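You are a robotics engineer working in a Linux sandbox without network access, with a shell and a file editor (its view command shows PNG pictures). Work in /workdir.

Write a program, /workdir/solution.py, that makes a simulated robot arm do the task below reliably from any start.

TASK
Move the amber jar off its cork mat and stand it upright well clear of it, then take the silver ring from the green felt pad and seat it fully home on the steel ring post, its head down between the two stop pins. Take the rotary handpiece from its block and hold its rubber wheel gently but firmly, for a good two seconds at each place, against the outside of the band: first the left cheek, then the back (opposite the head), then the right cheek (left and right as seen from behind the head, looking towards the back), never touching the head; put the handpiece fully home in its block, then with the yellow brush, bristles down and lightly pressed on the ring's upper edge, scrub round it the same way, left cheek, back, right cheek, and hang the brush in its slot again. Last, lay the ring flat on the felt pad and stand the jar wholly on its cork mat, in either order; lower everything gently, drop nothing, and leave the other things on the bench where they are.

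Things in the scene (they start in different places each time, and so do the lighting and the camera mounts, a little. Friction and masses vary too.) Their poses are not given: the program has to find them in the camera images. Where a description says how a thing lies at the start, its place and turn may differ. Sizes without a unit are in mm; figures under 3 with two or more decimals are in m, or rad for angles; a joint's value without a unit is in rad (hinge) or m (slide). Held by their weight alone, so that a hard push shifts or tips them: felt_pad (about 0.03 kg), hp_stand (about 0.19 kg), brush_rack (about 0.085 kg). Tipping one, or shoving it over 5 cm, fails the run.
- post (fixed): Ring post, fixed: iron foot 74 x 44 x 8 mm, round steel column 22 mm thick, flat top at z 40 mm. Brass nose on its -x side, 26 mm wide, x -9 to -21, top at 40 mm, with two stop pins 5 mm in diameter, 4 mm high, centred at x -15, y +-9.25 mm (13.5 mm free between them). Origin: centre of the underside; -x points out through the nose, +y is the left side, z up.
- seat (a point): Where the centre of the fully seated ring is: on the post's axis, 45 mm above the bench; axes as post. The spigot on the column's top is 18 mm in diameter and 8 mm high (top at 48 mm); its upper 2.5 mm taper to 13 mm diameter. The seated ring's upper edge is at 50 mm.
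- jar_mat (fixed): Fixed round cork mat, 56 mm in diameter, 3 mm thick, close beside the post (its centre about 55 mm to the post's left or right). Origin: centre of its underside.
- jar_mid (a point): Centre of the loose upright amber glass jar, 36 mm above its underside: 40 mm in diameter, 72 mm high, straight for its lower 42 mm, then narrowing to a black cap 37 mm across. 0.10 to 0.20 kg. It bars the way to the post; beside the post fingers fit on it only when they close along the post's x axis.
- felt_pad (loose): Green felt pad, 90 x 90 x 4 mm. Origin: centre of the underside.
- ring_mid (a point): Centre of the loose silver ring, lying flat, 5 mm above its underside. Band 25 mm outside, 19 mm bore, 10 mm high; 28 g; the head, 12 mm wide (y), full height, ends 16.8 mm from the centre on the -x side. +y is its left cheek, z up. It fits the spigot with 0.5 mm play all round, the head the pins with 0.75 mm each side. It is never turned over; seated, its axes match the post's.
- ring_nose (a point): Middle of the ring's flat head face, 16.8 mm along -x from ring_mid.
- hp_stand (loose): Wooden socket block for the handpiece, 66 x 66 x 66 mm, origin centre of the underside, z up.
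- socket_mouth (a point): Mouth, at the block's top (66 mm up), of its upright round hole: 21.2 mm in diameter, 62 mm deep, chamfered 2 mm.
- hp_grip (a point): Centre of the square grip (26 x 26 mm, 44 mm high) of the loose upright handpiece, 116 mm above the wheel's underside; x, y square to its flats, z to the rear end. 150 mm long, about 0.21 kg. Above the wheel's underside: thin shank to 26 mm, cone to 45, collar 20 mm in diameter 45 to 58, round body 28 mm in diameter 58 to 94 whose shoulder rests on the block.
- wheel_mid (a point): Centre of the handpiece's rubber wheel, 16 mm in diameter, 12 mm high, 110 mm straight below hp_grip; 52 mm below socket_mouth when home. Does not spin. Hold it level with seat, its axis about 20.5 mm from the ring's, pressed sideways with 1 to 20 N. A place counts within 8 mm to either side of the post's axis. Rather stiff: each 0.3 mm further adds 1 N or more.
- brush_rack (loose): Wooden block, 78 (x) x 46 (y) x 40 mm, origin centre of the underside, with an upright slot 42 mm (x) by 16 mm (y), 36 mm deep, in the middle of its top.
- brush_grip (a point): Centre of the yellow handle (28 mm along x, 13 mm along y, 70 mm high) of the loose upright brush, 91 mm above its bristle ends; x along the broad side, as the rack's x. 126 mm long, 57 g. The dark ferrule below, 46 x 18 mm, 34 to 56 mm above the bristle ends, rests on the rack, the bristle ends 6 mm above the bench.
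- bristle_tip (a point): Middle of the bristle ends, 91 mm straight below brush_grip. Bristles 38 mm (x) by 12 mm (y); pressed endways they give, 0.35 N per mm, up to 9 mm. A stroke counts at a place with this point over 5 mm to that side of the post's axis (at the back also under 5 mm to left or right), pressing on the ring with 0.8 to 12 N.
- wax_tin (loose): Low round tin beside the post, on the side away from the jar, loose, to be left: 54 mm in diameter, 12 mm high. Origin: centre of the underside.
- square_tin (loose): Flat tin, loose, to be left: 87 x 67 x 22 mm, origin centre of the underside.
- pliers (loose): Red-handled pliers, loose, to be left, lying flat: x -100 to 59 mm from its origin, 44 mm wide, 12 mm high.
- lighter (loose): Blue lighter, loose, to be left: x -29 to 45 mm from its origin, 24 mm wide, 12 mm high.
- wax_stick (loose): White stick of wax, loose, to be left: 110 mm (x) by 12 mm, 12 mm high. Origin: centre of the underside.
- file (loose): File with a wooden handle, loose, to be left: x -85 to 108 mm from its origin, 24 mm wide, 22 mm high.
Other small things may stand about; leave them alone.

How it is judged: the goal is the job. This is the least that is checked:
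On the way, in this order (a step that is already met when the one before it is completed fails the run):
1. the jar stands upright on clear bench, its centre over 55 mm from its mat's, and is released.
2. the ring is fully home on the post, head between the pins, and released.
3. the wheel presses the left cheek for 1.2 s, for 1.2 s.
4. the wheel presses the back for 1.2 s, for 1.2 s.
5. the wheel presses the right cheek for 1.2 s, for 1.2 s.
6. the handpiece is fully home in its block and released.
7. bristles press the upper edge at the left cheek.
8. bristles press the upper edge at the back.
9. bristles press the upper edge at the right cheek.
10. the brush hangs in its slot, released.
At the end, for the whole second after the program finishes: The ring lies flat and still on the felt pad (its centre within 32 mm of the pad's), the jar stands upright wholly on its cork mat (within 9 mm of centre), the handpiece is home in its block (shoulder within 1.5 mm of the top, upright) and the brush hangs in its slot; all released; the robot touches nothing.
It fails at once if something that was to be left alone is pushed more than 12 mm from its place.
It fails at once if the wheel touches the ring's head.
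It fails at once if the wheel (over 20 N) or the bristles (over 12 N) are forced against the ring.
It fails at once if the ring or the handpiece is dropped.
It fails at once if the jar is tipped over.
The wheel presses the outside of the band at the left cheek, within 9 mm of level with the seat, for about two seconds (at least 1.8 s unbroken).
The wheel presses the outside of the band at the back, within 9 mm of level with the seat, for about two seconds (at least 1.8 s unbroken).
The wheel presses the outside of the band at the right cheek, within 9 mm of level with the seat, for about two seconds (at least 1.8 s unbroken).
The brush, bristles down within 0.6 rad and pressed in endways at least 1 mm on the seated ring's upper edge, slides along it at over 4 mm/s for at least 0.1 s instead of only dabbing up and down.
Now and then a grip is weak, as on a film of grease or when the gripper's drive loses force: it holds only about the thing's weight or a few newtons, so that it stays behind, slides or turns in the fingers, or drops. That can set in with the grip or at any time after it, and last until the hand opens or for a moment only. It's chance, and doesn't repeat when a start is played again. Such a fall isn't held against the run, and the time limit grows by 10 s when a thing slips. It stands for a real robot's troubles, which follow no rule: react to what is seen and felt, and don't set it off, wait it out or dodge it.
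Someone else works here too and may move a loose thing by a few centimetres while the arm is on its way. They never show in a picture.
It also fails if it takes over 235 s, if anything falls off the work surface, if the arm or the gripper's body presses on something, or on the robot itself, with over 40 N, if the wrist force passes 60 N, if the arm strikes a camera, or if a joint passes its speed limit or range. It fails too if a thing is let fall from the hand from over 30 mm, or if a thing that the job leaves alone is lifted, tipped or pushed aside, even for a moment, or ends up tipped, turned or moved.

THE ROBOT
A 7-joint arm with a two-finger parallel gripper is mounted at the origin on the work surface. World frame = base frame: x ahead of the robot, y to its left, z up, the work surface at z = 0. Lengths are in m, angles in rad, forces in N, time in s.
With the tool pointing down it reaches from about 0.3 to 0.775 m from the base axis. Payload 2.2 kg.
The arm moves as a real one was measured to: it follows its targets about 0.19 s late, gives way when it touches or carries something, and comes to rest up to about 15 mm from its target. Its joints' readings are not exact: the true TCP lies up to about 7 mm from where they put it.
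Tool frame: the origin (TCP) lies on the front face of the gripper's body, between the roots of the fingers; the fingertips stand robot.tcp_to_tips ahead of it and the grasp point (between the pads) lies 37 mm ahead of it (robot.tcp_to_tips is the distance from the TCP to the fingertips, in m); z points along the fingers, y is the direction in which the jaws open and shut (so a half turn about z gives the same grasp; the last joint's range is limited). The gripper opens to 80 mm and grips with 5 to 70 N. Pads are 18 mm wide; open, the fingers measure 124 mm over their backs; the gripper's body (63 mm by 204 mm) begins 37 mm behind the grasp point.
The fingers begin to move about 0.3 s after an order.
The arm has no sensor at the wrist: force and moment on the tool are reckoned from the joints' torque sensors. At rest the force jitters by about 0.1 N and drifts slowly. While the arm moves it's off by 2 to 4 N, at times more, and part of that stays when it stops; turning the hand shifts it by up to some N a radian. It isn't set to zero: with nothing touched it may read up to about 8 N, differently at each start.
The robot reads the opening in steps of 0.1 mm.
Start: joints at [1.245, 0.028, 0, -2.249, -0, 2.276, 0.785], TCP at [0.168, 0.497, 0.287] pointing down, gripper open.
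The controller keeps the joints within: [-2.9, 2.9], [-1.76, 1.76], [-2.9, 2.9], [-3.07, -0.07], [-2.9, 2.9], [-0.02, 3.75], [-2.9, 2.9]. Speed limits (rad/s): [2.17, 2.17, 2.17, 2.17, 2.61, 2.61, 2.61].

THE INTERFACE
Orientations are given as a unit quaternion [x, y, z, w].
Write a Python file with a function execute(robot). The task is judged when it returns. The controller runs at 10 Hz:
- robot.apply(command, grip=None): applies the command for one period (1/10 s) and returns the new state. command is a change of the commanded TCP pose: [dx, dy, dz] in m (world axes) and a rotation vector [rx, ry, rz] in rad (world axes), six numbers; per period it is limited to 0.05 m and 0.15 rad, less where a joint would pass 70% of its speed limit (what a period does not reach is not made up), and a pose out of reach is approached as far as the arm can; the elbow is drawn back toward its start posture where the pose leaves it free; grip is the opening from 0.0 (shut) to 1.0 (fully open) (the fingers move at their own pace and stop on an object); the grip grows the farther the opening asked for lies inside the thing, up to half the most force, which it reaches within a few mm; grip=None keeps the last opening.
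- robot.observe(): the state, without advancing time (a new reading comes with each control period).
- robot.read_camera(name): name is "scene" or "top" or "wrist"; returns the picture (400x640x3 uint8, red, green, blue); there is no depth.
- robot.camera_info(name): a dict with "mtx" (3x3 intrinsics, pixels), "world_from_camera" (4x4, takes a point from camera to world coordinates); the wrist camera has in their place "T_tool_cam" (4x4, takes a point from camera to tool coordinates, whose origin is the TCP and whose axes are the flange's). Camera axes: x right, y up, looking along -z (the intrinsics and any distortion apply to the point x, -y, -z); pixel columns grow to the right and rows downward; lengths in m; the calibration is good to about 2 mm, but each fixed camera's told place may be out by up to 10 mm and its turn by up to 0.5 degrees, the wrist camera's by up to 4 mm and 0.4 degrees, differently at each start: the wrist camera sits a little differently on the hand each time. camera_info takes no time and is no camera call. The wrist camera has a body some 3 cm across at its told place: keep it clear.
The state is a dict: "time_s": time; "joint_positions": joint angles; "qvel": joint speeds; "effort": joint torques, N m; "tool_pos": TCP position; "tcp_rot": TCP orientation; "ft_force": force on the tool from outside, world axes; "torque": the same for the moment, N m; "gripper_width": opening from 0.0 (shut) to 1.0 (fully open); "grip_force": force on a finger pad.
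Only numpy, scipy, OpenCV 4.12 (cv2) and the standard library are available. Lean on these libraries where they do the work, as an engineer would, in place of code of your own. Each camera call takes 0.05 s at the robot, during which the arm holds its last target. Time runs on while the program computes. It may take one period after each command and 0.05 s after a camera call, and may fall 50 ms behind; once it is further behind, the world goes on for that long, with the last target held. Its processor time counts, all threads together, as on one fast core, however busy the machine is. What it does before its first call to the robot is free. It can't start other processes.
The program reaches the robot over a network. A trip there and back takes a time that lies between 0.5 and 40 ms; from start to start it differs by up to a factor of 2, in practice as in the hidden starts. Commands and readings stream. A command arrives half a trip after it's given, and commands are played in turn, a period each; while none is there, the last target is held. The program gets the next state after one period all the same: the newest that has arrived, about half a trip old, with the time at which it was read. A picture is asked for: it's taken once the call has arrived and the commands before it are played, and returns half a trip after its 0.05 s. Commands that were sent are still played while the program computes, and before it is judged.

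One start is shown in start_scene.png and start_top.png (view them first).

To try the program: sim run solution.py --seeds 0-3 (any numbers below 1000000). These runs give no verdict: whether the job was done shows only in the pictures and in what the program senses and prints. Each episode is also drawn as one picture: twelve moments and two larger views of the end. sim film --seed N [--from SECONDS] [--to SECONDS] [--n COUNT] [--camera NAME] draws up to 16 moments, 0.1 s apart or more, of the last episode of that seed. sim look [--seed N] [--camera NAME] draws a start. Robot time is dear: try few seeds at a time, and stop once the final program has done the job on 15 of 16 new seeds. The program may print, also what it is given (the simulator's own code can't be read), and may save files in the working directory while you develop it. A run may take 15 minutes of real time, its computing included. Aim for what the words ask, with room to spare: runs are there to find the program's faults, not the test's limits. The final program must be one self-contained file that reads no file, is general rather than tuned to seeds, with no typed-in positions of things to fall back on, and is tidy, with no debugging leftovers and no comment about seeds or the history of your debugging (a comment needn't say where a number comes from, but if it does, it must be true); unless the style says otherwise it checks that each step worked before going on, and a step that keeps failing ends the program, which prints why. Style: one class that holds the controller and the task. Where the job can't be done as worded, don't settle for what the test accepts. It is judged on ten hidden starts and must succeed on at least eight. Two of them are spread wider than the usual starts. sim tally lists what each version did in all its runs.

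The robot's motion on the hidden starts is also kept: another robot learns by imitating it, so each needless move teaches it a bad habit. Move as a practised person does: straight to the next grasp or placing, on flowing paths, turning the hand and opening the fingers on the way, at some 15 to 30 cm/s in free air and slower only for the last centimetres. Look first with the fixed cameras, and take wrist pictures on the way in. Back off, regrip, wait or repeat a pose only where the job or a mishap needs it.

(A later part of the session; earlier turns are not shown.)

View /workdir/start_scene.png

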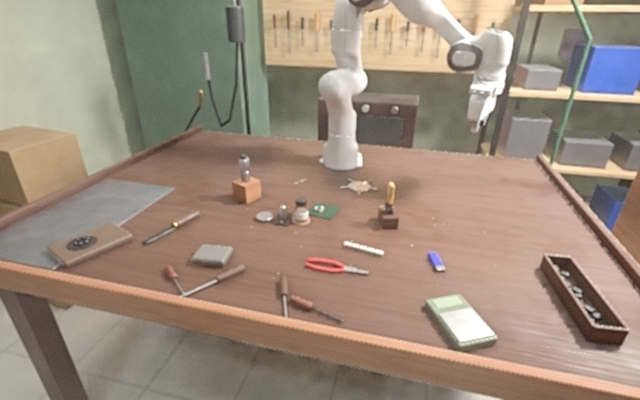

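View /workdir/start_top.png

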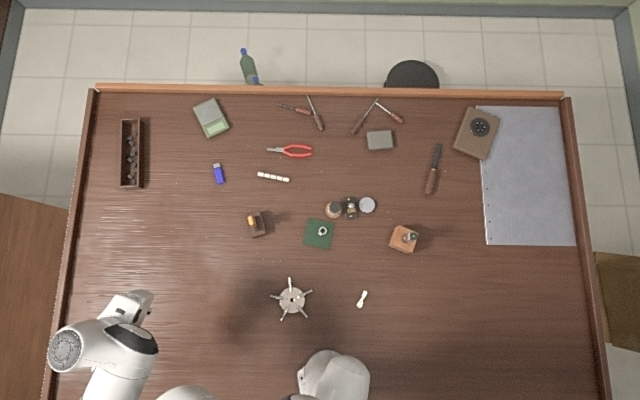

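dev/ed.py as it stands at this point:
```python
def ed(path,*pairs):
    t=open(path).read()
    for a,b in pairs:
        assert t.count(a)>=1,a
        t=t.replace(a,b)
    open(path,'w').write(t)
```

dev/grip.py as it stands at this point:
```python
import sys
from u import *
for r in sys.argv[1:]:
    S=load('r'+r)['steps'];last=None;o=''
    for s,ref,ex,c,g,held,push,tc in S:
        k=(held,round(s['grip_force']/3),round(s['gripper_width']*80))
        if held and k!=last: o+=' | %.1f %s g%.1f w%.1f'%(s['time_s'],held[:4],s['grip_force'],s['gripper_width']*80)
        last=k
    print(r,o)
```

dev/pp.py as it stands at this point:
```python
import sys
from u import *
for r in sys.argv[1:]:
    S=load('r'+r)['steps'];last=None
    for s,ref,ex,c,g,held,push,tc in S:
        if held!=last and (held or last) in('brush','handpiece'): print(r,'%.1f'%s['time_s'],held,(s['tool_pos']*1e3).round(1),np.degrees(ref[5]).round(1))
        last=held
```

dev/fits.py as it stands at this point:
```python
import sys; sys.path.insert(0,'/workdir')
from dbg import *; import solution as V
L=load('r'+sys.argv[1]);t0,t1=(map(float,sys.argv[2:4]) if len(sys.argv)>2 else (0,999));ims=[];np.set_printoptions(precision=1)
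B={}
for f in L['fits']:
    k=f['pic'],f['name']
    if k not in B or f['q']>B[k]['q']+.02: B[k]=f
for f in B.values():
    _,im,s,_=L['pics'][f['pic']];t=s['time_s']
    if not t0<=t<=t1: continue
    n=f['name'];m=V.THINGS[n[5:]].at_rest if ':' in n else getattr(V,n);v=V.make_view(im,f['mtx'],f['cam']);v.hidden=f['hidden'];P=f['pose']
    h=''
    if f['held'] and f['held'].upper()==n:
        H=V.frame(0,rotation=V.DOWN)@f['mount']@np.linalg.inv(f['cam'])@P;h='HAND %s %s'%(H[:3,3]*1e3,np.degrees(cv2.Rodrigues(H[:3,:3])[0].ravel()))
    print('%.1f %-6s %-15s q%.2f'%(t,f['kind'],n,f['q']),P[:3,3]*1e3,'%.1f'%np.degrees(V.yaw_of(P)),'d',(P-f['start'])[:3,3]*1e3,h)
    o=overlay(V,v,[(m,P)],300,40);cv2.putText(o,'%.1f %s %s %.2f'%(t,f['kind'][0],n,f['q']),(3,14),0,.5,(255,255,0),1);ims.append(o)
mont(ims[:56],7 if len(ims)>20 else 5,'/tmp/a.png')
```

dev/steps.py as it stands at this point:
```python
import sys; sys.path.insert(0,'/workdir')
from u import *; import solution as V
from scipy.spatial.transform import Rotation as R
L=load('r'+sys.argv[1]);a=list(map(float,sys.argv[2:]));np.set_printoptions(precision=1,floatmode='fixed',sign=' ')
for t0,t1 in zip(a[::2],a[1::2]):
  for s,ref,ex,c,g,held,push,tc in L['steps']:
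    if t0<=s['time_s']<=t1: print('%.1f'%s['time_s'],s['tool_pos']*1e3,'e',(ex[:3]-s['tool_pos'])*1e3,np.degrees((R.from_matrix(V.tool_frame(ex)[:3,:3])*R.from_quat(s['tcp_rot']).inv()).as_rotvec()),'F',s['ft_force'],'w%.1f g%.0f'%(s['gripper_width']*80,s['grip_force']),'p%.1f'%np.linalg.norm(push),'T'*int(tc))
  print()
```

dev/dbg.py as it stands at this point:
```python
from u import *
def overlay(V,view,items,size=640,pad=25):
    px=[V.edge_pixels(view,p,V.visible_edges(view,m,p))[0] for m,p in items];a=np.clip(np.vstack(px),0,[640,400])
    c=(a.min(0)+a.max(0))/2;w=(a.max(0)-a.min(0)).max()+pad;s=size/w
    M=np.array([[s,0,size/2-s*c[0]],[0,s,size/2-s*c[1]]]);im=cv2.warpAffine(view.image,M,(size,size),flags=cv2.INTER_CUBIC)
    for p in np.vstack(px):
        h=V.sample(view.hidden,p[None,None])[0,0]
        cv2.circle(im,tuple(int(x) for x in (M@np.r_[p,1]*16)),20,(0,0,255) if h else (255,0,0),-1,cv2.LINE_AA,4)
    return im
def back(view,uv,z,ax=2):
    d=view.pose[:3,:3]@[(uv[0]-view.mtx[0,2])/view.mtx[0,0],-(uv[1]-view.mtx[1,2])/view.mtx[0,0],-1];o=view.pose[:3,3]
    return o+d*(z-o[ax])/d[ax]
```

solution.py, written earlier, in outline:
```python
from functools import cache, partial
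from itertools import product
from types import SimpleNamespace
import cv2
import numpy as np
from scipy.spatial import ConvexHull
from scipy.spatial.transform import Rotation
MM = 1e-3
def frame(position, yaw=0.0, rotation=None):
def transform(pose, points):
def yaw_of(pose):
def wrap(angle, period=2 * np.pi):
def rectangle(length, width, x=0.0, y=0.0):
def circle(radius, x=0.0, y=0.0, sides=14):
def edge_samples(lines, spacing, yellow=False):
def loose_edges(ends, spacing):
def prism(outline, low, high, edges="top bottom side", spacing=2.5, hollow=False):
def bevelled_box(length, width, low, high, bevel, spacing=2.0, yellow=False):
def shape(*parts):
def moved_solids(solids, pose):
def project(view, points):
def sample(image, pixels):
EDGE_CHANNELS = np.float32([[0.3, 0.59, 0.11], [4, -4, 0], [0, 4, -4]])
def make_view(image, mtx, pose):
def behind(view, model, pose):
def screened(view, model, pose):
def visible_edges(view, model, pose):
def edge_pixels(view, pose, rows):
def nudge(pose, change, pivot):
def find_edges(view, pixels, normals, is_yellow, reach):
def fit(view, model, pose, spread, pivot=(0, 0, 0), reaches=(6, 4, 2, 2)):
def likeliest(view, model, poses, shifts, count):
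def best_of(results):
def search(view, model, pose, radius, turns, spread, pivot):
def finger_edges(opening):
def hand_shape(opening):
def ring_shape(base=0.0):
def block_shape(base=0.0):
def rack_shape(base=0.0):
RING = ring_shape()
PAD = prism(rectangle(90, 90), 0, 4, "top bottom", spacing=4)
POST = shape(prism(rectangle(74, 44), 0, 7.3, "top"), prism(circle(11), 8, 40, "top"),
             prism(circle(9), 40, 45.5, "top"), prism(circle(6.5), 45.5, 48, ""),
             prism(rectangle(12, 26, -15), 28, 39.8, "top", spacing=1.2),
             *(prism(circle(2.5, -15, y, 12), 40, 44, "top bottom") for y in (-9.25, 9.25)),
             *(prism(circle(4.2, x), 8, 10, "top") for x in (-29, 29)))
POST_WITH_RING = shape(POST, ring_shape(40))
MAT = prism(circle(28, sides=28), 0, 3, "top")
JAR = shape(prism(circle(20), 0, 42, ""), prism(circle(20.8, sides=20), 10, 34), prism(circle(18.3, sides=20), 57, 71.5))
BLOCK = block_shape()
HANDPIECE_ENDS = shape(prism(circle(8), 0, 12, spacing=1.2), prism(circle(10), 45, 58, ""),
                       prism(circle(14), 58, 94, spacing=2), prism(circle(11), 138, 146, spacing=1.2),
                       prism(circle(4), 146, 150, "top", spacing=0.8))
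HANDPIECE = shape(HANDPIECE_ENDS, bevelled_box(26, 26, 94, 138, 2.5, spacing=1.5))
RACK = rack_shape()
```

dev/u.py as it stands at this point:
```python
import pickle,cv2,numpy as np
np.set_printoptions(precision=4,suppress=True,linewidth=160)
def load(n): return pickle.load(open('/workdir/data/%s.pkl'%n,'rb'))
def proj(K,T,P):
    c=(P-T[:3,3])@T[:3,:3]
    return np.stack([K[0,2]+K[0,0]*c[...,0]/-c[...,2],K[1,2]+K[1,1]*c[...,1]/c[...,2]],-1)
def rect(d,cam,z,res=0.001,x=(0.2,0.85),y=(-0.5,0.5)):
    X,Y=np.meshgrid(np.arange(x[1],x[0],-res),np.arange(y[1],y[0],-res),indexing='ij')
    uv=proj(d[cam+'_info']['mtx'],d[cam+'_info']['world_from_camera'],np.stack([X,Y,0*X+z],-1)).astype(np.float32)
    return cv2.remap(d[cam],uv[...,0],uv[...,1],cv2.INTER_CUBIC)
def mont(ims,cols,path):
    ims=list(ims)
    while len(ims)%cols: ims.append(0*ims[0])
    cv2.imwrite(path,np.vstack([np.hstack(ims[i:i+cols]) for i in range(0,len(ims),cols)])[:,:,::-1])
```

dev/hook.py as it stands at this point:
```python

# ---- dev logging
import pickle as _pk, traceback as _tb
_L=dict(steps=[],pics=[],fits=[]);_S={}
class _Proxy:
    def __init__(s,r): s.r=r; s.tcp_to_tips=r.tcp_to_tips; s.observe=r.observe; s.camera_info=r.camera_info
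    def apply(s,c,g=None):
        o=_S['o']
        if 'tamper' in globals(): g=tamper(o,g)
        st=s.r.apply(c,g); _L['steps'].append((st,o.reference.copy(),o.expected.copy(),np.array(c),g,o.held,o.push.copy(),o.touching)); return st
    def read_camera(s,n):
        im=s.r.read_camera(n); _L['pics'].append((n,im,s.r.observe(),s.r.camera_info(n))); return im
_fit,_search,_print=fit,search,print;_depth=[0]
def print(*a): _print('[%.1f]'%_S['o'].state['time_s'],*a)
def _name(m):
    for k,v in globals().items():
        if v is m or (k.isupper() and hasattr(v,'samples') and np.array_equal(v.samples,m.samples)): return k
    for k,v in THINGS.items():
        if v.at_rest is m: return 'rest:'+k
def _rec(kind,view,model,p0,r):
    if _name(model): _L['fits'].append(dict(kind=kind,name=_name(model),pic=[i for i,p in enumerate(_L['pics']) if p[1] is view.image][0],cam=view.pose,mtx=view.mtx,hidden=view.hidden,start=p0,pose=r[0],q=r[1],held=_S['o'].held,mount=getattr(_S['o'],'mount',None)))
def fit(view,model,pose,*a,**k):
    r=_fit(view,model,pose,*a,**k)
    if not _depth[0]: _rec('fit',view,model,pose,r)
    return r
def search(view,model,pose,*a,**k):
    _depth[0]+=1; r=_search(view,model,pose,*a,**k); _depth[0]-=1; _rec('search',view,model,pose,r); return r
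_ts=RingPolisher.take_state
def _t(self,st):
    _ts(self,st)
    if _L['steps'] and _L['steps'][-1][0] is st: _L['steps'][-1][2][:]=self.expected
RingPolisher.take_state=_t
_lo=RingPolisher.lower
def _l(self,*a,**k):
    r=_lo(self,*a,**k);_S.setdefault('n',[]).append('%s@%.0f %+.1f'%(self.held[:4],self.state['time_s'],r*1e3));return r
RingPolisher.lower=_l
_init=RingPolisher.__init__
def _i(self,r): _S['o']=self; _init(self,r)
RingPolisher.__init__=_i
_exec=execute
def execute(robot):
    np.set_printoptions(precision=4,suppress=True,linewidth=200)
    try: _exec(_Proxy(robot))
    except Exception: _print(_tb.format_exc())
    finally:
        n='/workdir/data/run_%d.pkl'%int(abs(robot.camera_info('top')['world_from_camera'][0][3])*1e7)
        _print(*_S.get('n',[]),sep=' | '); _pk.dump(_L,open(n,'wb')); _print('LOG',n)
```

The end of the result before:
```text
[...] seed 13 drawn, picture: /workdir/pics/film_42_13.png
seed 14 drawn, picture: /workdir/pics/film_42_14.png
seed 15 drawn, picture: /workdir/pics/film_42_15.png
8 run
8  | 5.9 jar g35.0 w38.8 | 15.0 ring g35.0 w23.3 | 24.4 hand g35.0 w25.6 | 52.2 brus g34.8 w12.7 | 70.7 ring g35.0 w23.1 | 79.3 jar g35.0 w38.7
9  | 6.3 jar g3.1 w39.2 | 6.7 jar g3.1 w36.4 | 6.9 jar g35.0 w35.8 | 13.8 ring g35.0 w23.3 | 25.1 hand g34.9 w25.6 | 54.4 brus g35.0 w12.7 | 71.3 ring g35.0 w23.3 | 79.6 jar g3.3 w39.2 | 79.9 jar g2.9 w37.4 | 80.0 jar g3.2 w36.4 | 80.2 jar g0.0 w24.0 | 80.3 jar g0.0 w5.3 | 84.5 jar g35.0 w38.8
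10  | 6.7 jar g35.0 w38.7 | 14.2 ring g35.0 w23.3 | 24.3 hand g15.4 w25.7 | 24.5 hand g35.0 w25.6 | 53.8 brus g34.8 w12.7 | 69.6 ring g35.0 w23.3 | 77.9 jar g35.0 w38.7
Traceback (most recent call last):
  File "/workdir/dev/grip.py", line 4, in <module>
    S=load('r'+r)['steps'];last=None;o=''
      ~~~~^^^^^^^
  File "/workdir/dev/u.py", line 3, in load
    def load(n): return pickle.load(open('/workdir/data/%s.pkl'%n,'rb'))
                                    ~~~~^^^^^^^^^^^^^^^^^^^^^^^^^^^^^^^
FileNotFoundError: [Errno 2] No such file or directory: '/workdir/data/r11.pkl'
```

```bash
cd /workdir/dev; rm -f ../data/run_*; sed -i "s/_pk.dump(_L,open(n,'wb'))/_L['pics']=_L['pics'][:60]; _L['fits']=[{**f,'hidden':np.packbits(f['hidden'])} for f in _L['fits'] if f['pic']<60]; _pk.dump(_L,open(n,'wb'))/" hook.py
python3 - <<'E'
from ed import ed
ed('u.py',("def load(n): return pickle.load(open('/workdir/data/%s.pkl'%n,'rb'))","""def load(n):
    L=pickle.load(open('/workdir/data/%s.pkl'%n,'rb'))
    for f in (L['fits'] if n[0]=='r' else []):
        if f['hidden'].ndim==1: f['hidden']=np.unpackbits(f['hidden']).reshape(400,640)
    return L"""))
E
python3 grip.py 12 13 14 15; python3 pp.py 8 9 10 12 13 14 15 | grep -A1 brush | grep -v -- --; python3 fits.py 8 48 67; python3 steps.py 8 61.5 63.2 64.3 66.5; cd ..; sim film --seed 11 --from 60.5 --to 70.3 --n 16 --camera wrist
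```

View /tmp/a.png

```text
12  | 6.0 jar g35.0 w38.7 | 13.5 ring g35.0 w23.3 | 22.6 hand g18.0 w25.7 | 22.8 hand g35.0 w25.6 | 50.4 brus g34.9 w12.7 | 67.3 ring g35.0 w23.1 | 75.5 jar g35.0 w38.7
13  | 6.4 jar g3.1 w39.2 | 6.7 jar g2.7 w38.0 | 6.8 jar g2.7 w36.4 | 6.9 jar g35.2 w35.9 | 13.5 ring g1.5 w23.8 | 13.6 ring g1.4 w23.8 | 13.8 ring g0.0 w14.2 | 17.4 ring g35.0 w23.3 | 26.9 hand g35.0 w25.6 | 56.1 brus g35.0 w12.7 | 73.9 ring g35.0 w23.3 | 82.1 jar g35.0 w38.7
14  | 5.8 jar g10.0 w39.3 | 6.0 jar g35.2 w38.7 | 14.0 ring g35.0 w23.3 | 23.6 hand g35.0 w25.6 | 51.4 brus g34.7 w12.8 | 66.9 ring g35.0 w23.3 | 75.8 jar g35.0 w38.7
15  | 5.9 jar g35.0 w38.8 | 13.3 ring g1.1 w23.8 | 13.6 ring g0.0 w15.7 | 13.7 ring g0.0 w2.2 | 17.2 ring g35.0 w23.3 | 26.5 hand g34.9 w25.6 | 55.8 brus g35.0 w12.7 | 72.2 ring g35.0 w23.1 | 80.4 jar g35.0 w38.7
8 52.2 brush [ 461.2 -203.1  144.9] -18.7
8 66.2 None [ 460.6 -203.2  144.7] -19.5
9 54.4 brush [ 350.8 -336.5  144.2] 0.9
9 66.6 None [ 351.  -337.9  143.8] 0.2
10 53.8 brush [ 406.1 -326.2  143.9] 22.8
10 65.2 None [ 406.4 -328.6  143.8] 22.4
12 50.4 brush [ 457.3 -194.6  143.3] 18.4
12 62.6 None [ 458.2 -195.9  143.2] 17.4
13 56.1 brush [ 358.5 -246.4  141.8] 16.5
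13 68.9 None [ 360.3 -247.9  141.6] 14.9
14 51.4 brush [516.  192.2 144.1] 29.9
14 62.5 None [517.3 191.9 143.9] 29.1
15 55.8 brush [ 481.8 -262.6  145.2] -22.8
15 67.5 None [ 482.6 -264.2  145. ] -23.2
49.3 search rest:brush      q0.70 [ 464.6 -206.7   13. ] -20.7 d [-5.  -4.8  3.4] 
50.0 fit    rest:brush      q0.66 [ 462.4 -206.3   10.7] -18.7 d [-2.3 -2.4 -2.3] 
52.1 fit    BRUSH           q0.64 [ 462.3 -202.5   10.2] -18.6 d [ 0.2  0.5 -0.4] HAND [   1.     0.5 -134.7] [ 0.3 -0.6  0.1]
52.7 fit    BRUSH           q0.58 [ 462.2 -201.9   36.9] -18.6 d [-0.2  0.7 -0.1] HAND [   0.6    0.6 -134.8] [ 0.3 -0.3  0.1]
54.0 fit    BRUSH           q0.54 [555.6  25.6  84.3] 7.5 d [-0.2  0.4  0.6] HAND [   0.5    0.5 -134.2] [ 0.1  0.1 -0.1]
54.0 fit    POST_WITH_RING  q0.67 [577.2  44.7   3.4] 12.3 d [1.9 2.7 0. ] 
54.7 fit    BRUSH           q0.60 [570.3  54.   66. ] 11.8 d [0.  0.5 0. ] HAND [   0.6    0.5 -134.2] [ 0.1 -0.  -0.1]
58.6 fit    BRUSH           q0.54 [577.8  34.   49.4] 12.3 d [0.2 0.6 1.1] HAND [   0.9    0.6 -133.1] [ 0.   0.2 -0.1]
60.4 fit    BRUSH           q0.59 [ 472.6 -178.6   71.7] -15.1 d [-0.1  0.7 -1.8] HAND [   0.6    0.6 -134.9] [ 0.3 -0.3  0.1]
60.4 fit    RACK            q0.45 [ 463.2 -203.6    4.3] -17.8 d [ 0.9 -1.1  0.1] 
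61.0 fit    BRUSH           q0.59 [ 459.6 -203.8   53.5] -17.9 d [0.2 0.6 0. ] HAND [   0.6    0.6 -134.9] [ 0.3 -0.3  0.1]
61.0 fit    RACK            q0.43 [ 461.7 -205.2    4.3] -19.0 d [-1.5 -1.7  0. ] 
63.2 fit    BRUSH           q0.57 [ 463.7 -205.8   34.8] -19.1 d [-0.2  0.9  0.3] HAND [   0.1    0.8 -134.5] [0.4 0.1 0.1]
63.8 fit    BRUSH           q0.58 [ 462.7 -205.2   51.5] -19.0 d [ 0.7  0.4 -0.2] HAND [   0.6    0.6 -134.8] [ 0.3 -0.3  0.1]
63.8 search RACK            q0.45 [ 462.5 -203.1    4.3] -19.4 d [ 0.8  2.1 -0. ] 
61.5 [ 461.6 -204.2  184.1] e [-0.5 -1.2  1.6] [ 0.0 -0.1 -0.1] F [-1.4  7.6  2.8] w12.7 g35 p0.0 
61.6 [ 460.9 -205.3  183.4] e [ 0.1 -0.2  2.0] [-0.0 -0.2  0.0] F [-1.6  7.4  1.9] w12.7 g35 p0.0 
61.7 [ 460.4 -206.4  183.3] e [ 0.5  0.8  1.9] [-0.1 -0.2  0.1] F [-1.6  6.8  1.8] w12.7 g35 p0.0 
61.8 [ 460.3 -206.6  183.3] e [ 0.6  1.0  1.9] [-0.1 -0.2  0.1] F [-1.6  6.8  2.0] w12.7 g35 p0.0 
61.9 [ 460.5 -206.1  183.2] e [ 0.4  0.5  1.9] [-0.1 -0.2  0.1] F [-1.8  6.5  1.9] w12.7 g35 p0.0 
62.0 [ 460.9 -205.4  183.2] e [-0.0 -0.2  1.0] [-0.1 -0.1 -0.0] F [-2.4  6.6  2.1] w12.7 g35 p0.0 
62.1 [ 461.0 -205.0  182.9] e [-0.1 -0.5 -0.2] [-0.1  0.0 -0.0] F [-2.2  6.3  1.4] w12.7 g35 p0.0 
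62.2 [ 460.7 -205.2  181.9] e [ 0.2 -0.4 -1.0] [-0.1  0.1  0.0] F [-1.8  6.5  2.0] w12.7 g35 p0.0 
62.3 [ 460.5 -205.6  179.6] e [ 0.4  0.1 -0.6] [-0.1  0.1  0.1] F [-1.7  6.6  2.2] w12.7 g35 p0.0 
62.4 [ 460.4 -205.9  176.4] e [ 0.5  0.3  0.6] [-0.1  0.0  0.1] F [-1.5  6.4  2.9] w12.7 g35 p0.0 
62.5 [ 460.6 -205.7  173.9] e [ 0.3  0.1  1.1] [-0.1  0.0  0.1] F [-1.7  7.1  4.3] w12.7 g35 p0.0 
62.6 [ 460.7 -205.7  172.6] e [ 0.2  0.1  0.4] [-0.1  0.0  0.0] F [-1.6  7.7  4.7] w12.7 g35 p0.0 
62.7 [ 460.8 -205.7  172.0] e [ 0.1  0.1 -1.0] [-0.0  0.0  0.0] F [-1.6  7.7  5.0] w12.7 g35 p0.0 
62.8 [ 461.0 -205.7  171.3] e [-0.1  0.1 -2.2] [-0.0  0.1  0.0] F [-1.8  7.7  5.2] w12.7 g35 p0.0 
62.9 [ 461.2 -205.8  169.4] e [-0.4  0.3 -3.3] [-0.0  0.2  0.0] F [-3.4  7.8 12.9] w12.7 g35 p0.0 T
63.0 [ 462.0 -206.2  169.4] e [-1.1  0.6 -5.9] [ 0.1  0.4  0.0] F [-2.9  7.8 10.6] w12.7 g35 p0.0 T
63.1 [ 462.1 -206.2  169.4] e [-1.2  0.6 -8.1] [ 0.1  0.5  0.0] F [-3.4  8.0 12.3] w12.7 g35 p0.0 T

64.3 [ 460.4 -202.0  185.6] e [-0.2 -1.2 -0.1] [-0.1 -0.0 -0.0] F [-1.3  6.2  2.6] w12.7 g35 p0.0 
64.4 [ 460.0 -202.3  185.3] e [ 0.2 -0.8 -1.0] [-0.1 -0.0 -0.0] F [-1.7  6.0  2.9] w12.7 g35 p0.0 
64.5 [ 459.4 -202.9  183.4] e [ 0.9 -0.1 -0.7] [-0.0  0.0  0.0] F [-1.2  6.6  2.9] w12.7 g35 p0.0 
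64.6 [ 459.2 -203.3  180.5] e [ 1.1  0.4  0.3] [ 0.0 -0.0  0.0] F [-1.1  6.2  3.0] w12.7 g35 p0.0 
64.7 [ 459.2 -203.3  177.5] e [ 1.1  0.3  1.4] [ 0.0 -0.1  0.0] F [ 0.2  7.3  3.4] w12.7 g35 p0.0 
64.8 [ 459.4 -202.9  175.0] e [ 0.9 -0.1  1.9] [-0.0 -0.1 -0.0] F [-0.4  7.3  4.0] w12.7 g35 p0.0 
64.9 [ 459.6 -202.6  173.3] e [ 0.7 -0.4  1.6] [-0.0 -0.1 -0.1] F [-0.8  7.5  4.6] w12.7 g35 p0.0 
65.0 [ 459.7 -202.6  172.0] e [ 0.6 -0.3  1.0] [-0.0 -0.1 -0.1] F [-0.9  7.3  4.6] w12.7 g35 p0.0 
65.1 [ 459.7 -202.8  170.6] e [ 0.5 -0.1  0.4] [ 0.0 -0.0 -0.1] F [-0.9  7.4  4.4] w12.7 g35 p0.0 
65.2 [ 459.7 -203.1  168.8] e [ 0.6  0.1  0.1] [ 0.0 -0.0 -0.0] F [-1.2  7.2  4.3] w12.7 g35 p0.0 
65.3 [ 459.8 -203.2  166.2] e [ 0.4  0.3 -0.2] [ 0.0  0.0 -0.0] F [-1.6  7.5  3.7] w12.7 g35 p0.0 
65.4 [ 460.0 -203.1  161.7] e [ 0.3  0.2 -0.2] [ 0.1  0.0 -0.0] F [-0.5  8.0  3.4] w12.7 g35 p0.0 
65.5 [ 460.0 -203.0  155.7] e [ 0.3  0.0  0.0] [ 0.1  0.0 -0.1] F [-1.6  7.5  3.2] w12.7 g35 p0.0 
65.6 [ 459.5 -202.7  150.3] e [ 0.8 -0.2  1.3] [ 0.0 -0.1 -0.1] F [-1.0  7.1  2.7] w12.7 g35 p0.0 
65.7 [ 459.4 -202.7  148.1] e [ 0.8 -0.2  0.5] [-0.0 -0.1 -0.1] F [-0.9  7.0  3.2] w12.7 g35 p0.0 
65.8 [ 459.6 -202.9  146.2] e [ 0.7 -0.1  0.1] [ 0.0 -0.1 -0.1] F [-0.6  7.4  3.5] w12.7 g35 p0.0 
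65.9 [ 460.1 -203.0  144.8] e [ 0.2  0.1 -0.8] [ 0.1  0.1 -0.1] F [-0.8  7.1  4.4] w12.7 g35 p0.0 
66.0 [ 460.4 -203.1  144.8] e [-0.1  0.1 -2.8] [ 0.1  0.2 -0.1] F [-2.1  7.2  8.1] w12.7 g35 p0.0 
66.1 [ 460.4 -203.1  144.7] e [-0.2  0.2 -4.8] [ 0.1  0.2 -0.1] F [-2.3  7.5  9.1] w12.7 g35 p0.0 T
66.2 [ 460.6 -203.2  144.7] e [-0.2  0.1  0.0] [ 0.1  0.3 -0.1] F [-2.8  7.5 11.2] w12.7 g35 p0.0 T
66.3 [ 460.8 -203.4  144.8] e [-0.3  0.3 -0.1] [ 0.1  0.3 -0.0] F [-1.8  7.4  6.6] w12.7 g35 p0.0 T
66.4 [ 460.8 -203.4  144.9] e [-0.3  0.3 -0.1] [ 0.1  0.3 -0.0] F [-1.4  7.0  6.0] w12.7 g35 p0.0 T

picture: /workdir/pics/part_0_11.png
```

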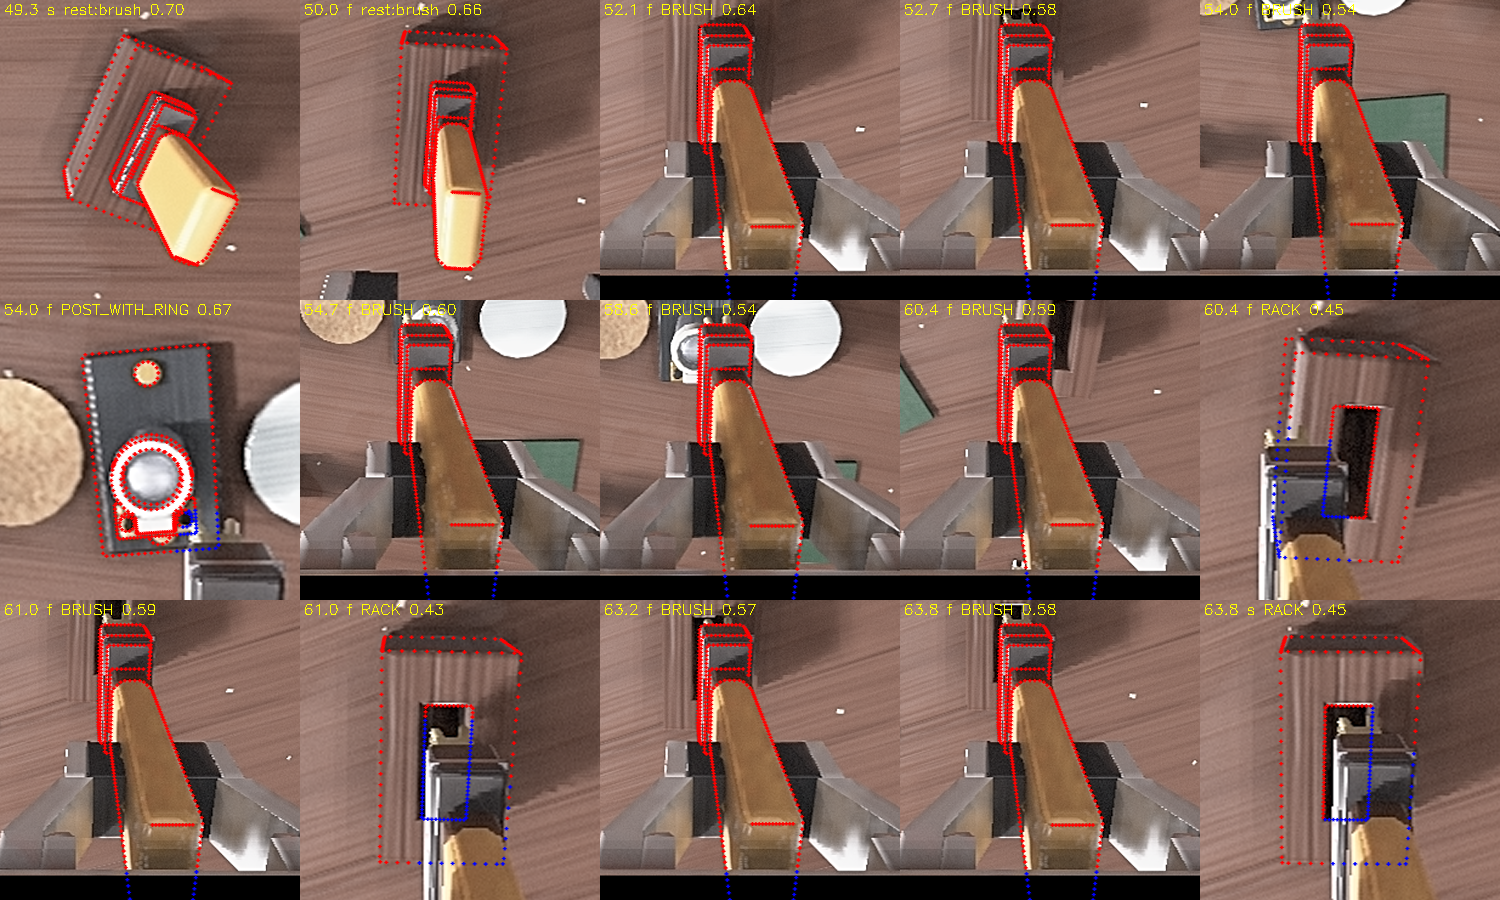

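View /workdir/pics/part_0_11.png

```bash
cd /workdir/dev; cat > b5.py <<'E'
import sys; sys.path.insert(0,'/workdir')
from dbg import *; import solution as V
ims=[];np.set_printoptions(precision=1)
for r in '1 2 5 6 7 8 9 10 12 13 14 15'.split():
    L=load('r'+r);B={}
    for f in L['fits']:
        if f['name']=='RACK' and (f['pic'] not in B or f['q']>B[f['pic']]['q']+.02): B[f['pic']]=f
    b=[f for f in L['fits'] if f['name']=='BRUSH'][0];T=b['cam']@np.linalg.inv(b['mount']);F=V.frame(b['pose'][:3,3],V.yaw_of(b['pose']));o=''
    for f in list(B.values())[:2]:
        v=V.make_view(L['pics'][f['pic']][1],f['mtx'],f['cam']);v.hidden=f['hidden'];P=f['pose']
        if len(sys.argv)>1: P,q=V.fit(v,V.RACK,f['start'],[.01,.01,.0007,.008,.008,.2],(0,0,.04),(8,6,4,2,2))
        ims.append(overlay(V,v,[(V.RACK,P)],330,10));o+=' %s %.2f'%(V.transform(np.linalg.inv(F)@P,(0,0,.04))[:2]*1e3,q if len(sys.argv)>1 else f['q'])
    print(r,'inhand',(V.frame(0,rotation=V.DOWN)@np.linalg.inv(T)@b['pose'])[:2,3]*1e3,o)
mont(ims,6,'/tmp/b.png')
E
python3 b5.py
```

View /tmp/b.png

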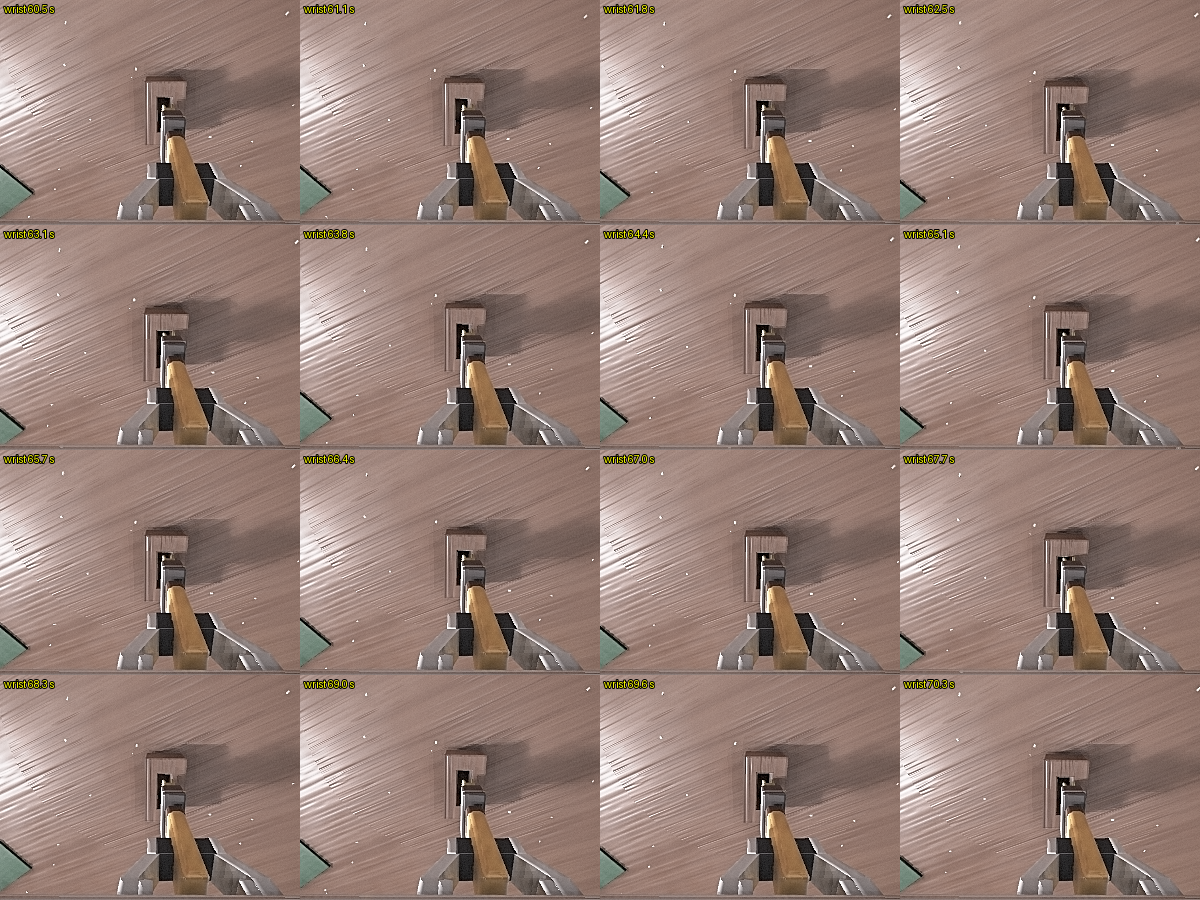

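```text
1 inhand [0.2 0.8]  [ 0.7 -3.2] 0.59 [ 0.9 -2.3] 0.62
2 inhand [-0.3 -0.2]  [ 1.7 -0.8] 0.53 [ 1.2 -0.7] 0.48
5 inhand [-0.1  0.4]  [2.1 0.7] 0.59 [2.6 0.5] 0.44
6 inhand [ 0.3 -0.2]  [-0.4  0.1] 0.45 [-1.1 -1.1] 0.43
7 inhand [ 1.2 -0.1]  [ 2.  -1.1] 0.43 [ 0.9 -0.9] 0.47
8 inhand [1.  0.5]  [ 1.2 -0.7] 0.45 [ 0.2 -2.8] 0.43
9 inhand [ 1.9 -0.4]  [ 0.  -4.3] 0.50 [-0.3 -1.3] 0.65
10 inhand [1.2 0.2]  [-1.1 -4.3] 0.51 [-0.7 -2.4] 0.50
12 inhand [ 1.7 -0.1]  [ 0.3 -3.7] 0.68 [-0.2 -1.5] 0.65
13 inhand [ 2.3 -0.2]  [-0.4 -3.6] 0.54 [-0.  -1.3] 0.58
14 inhand [1.3 1. ]  [0.  0.1] 0.63 [ 0.9 -0.8] 0.51
15 inhand [0.7 0.5]  [ 2.  -4.6] 0.39 [ 0.3 -1.7] 0.60
```

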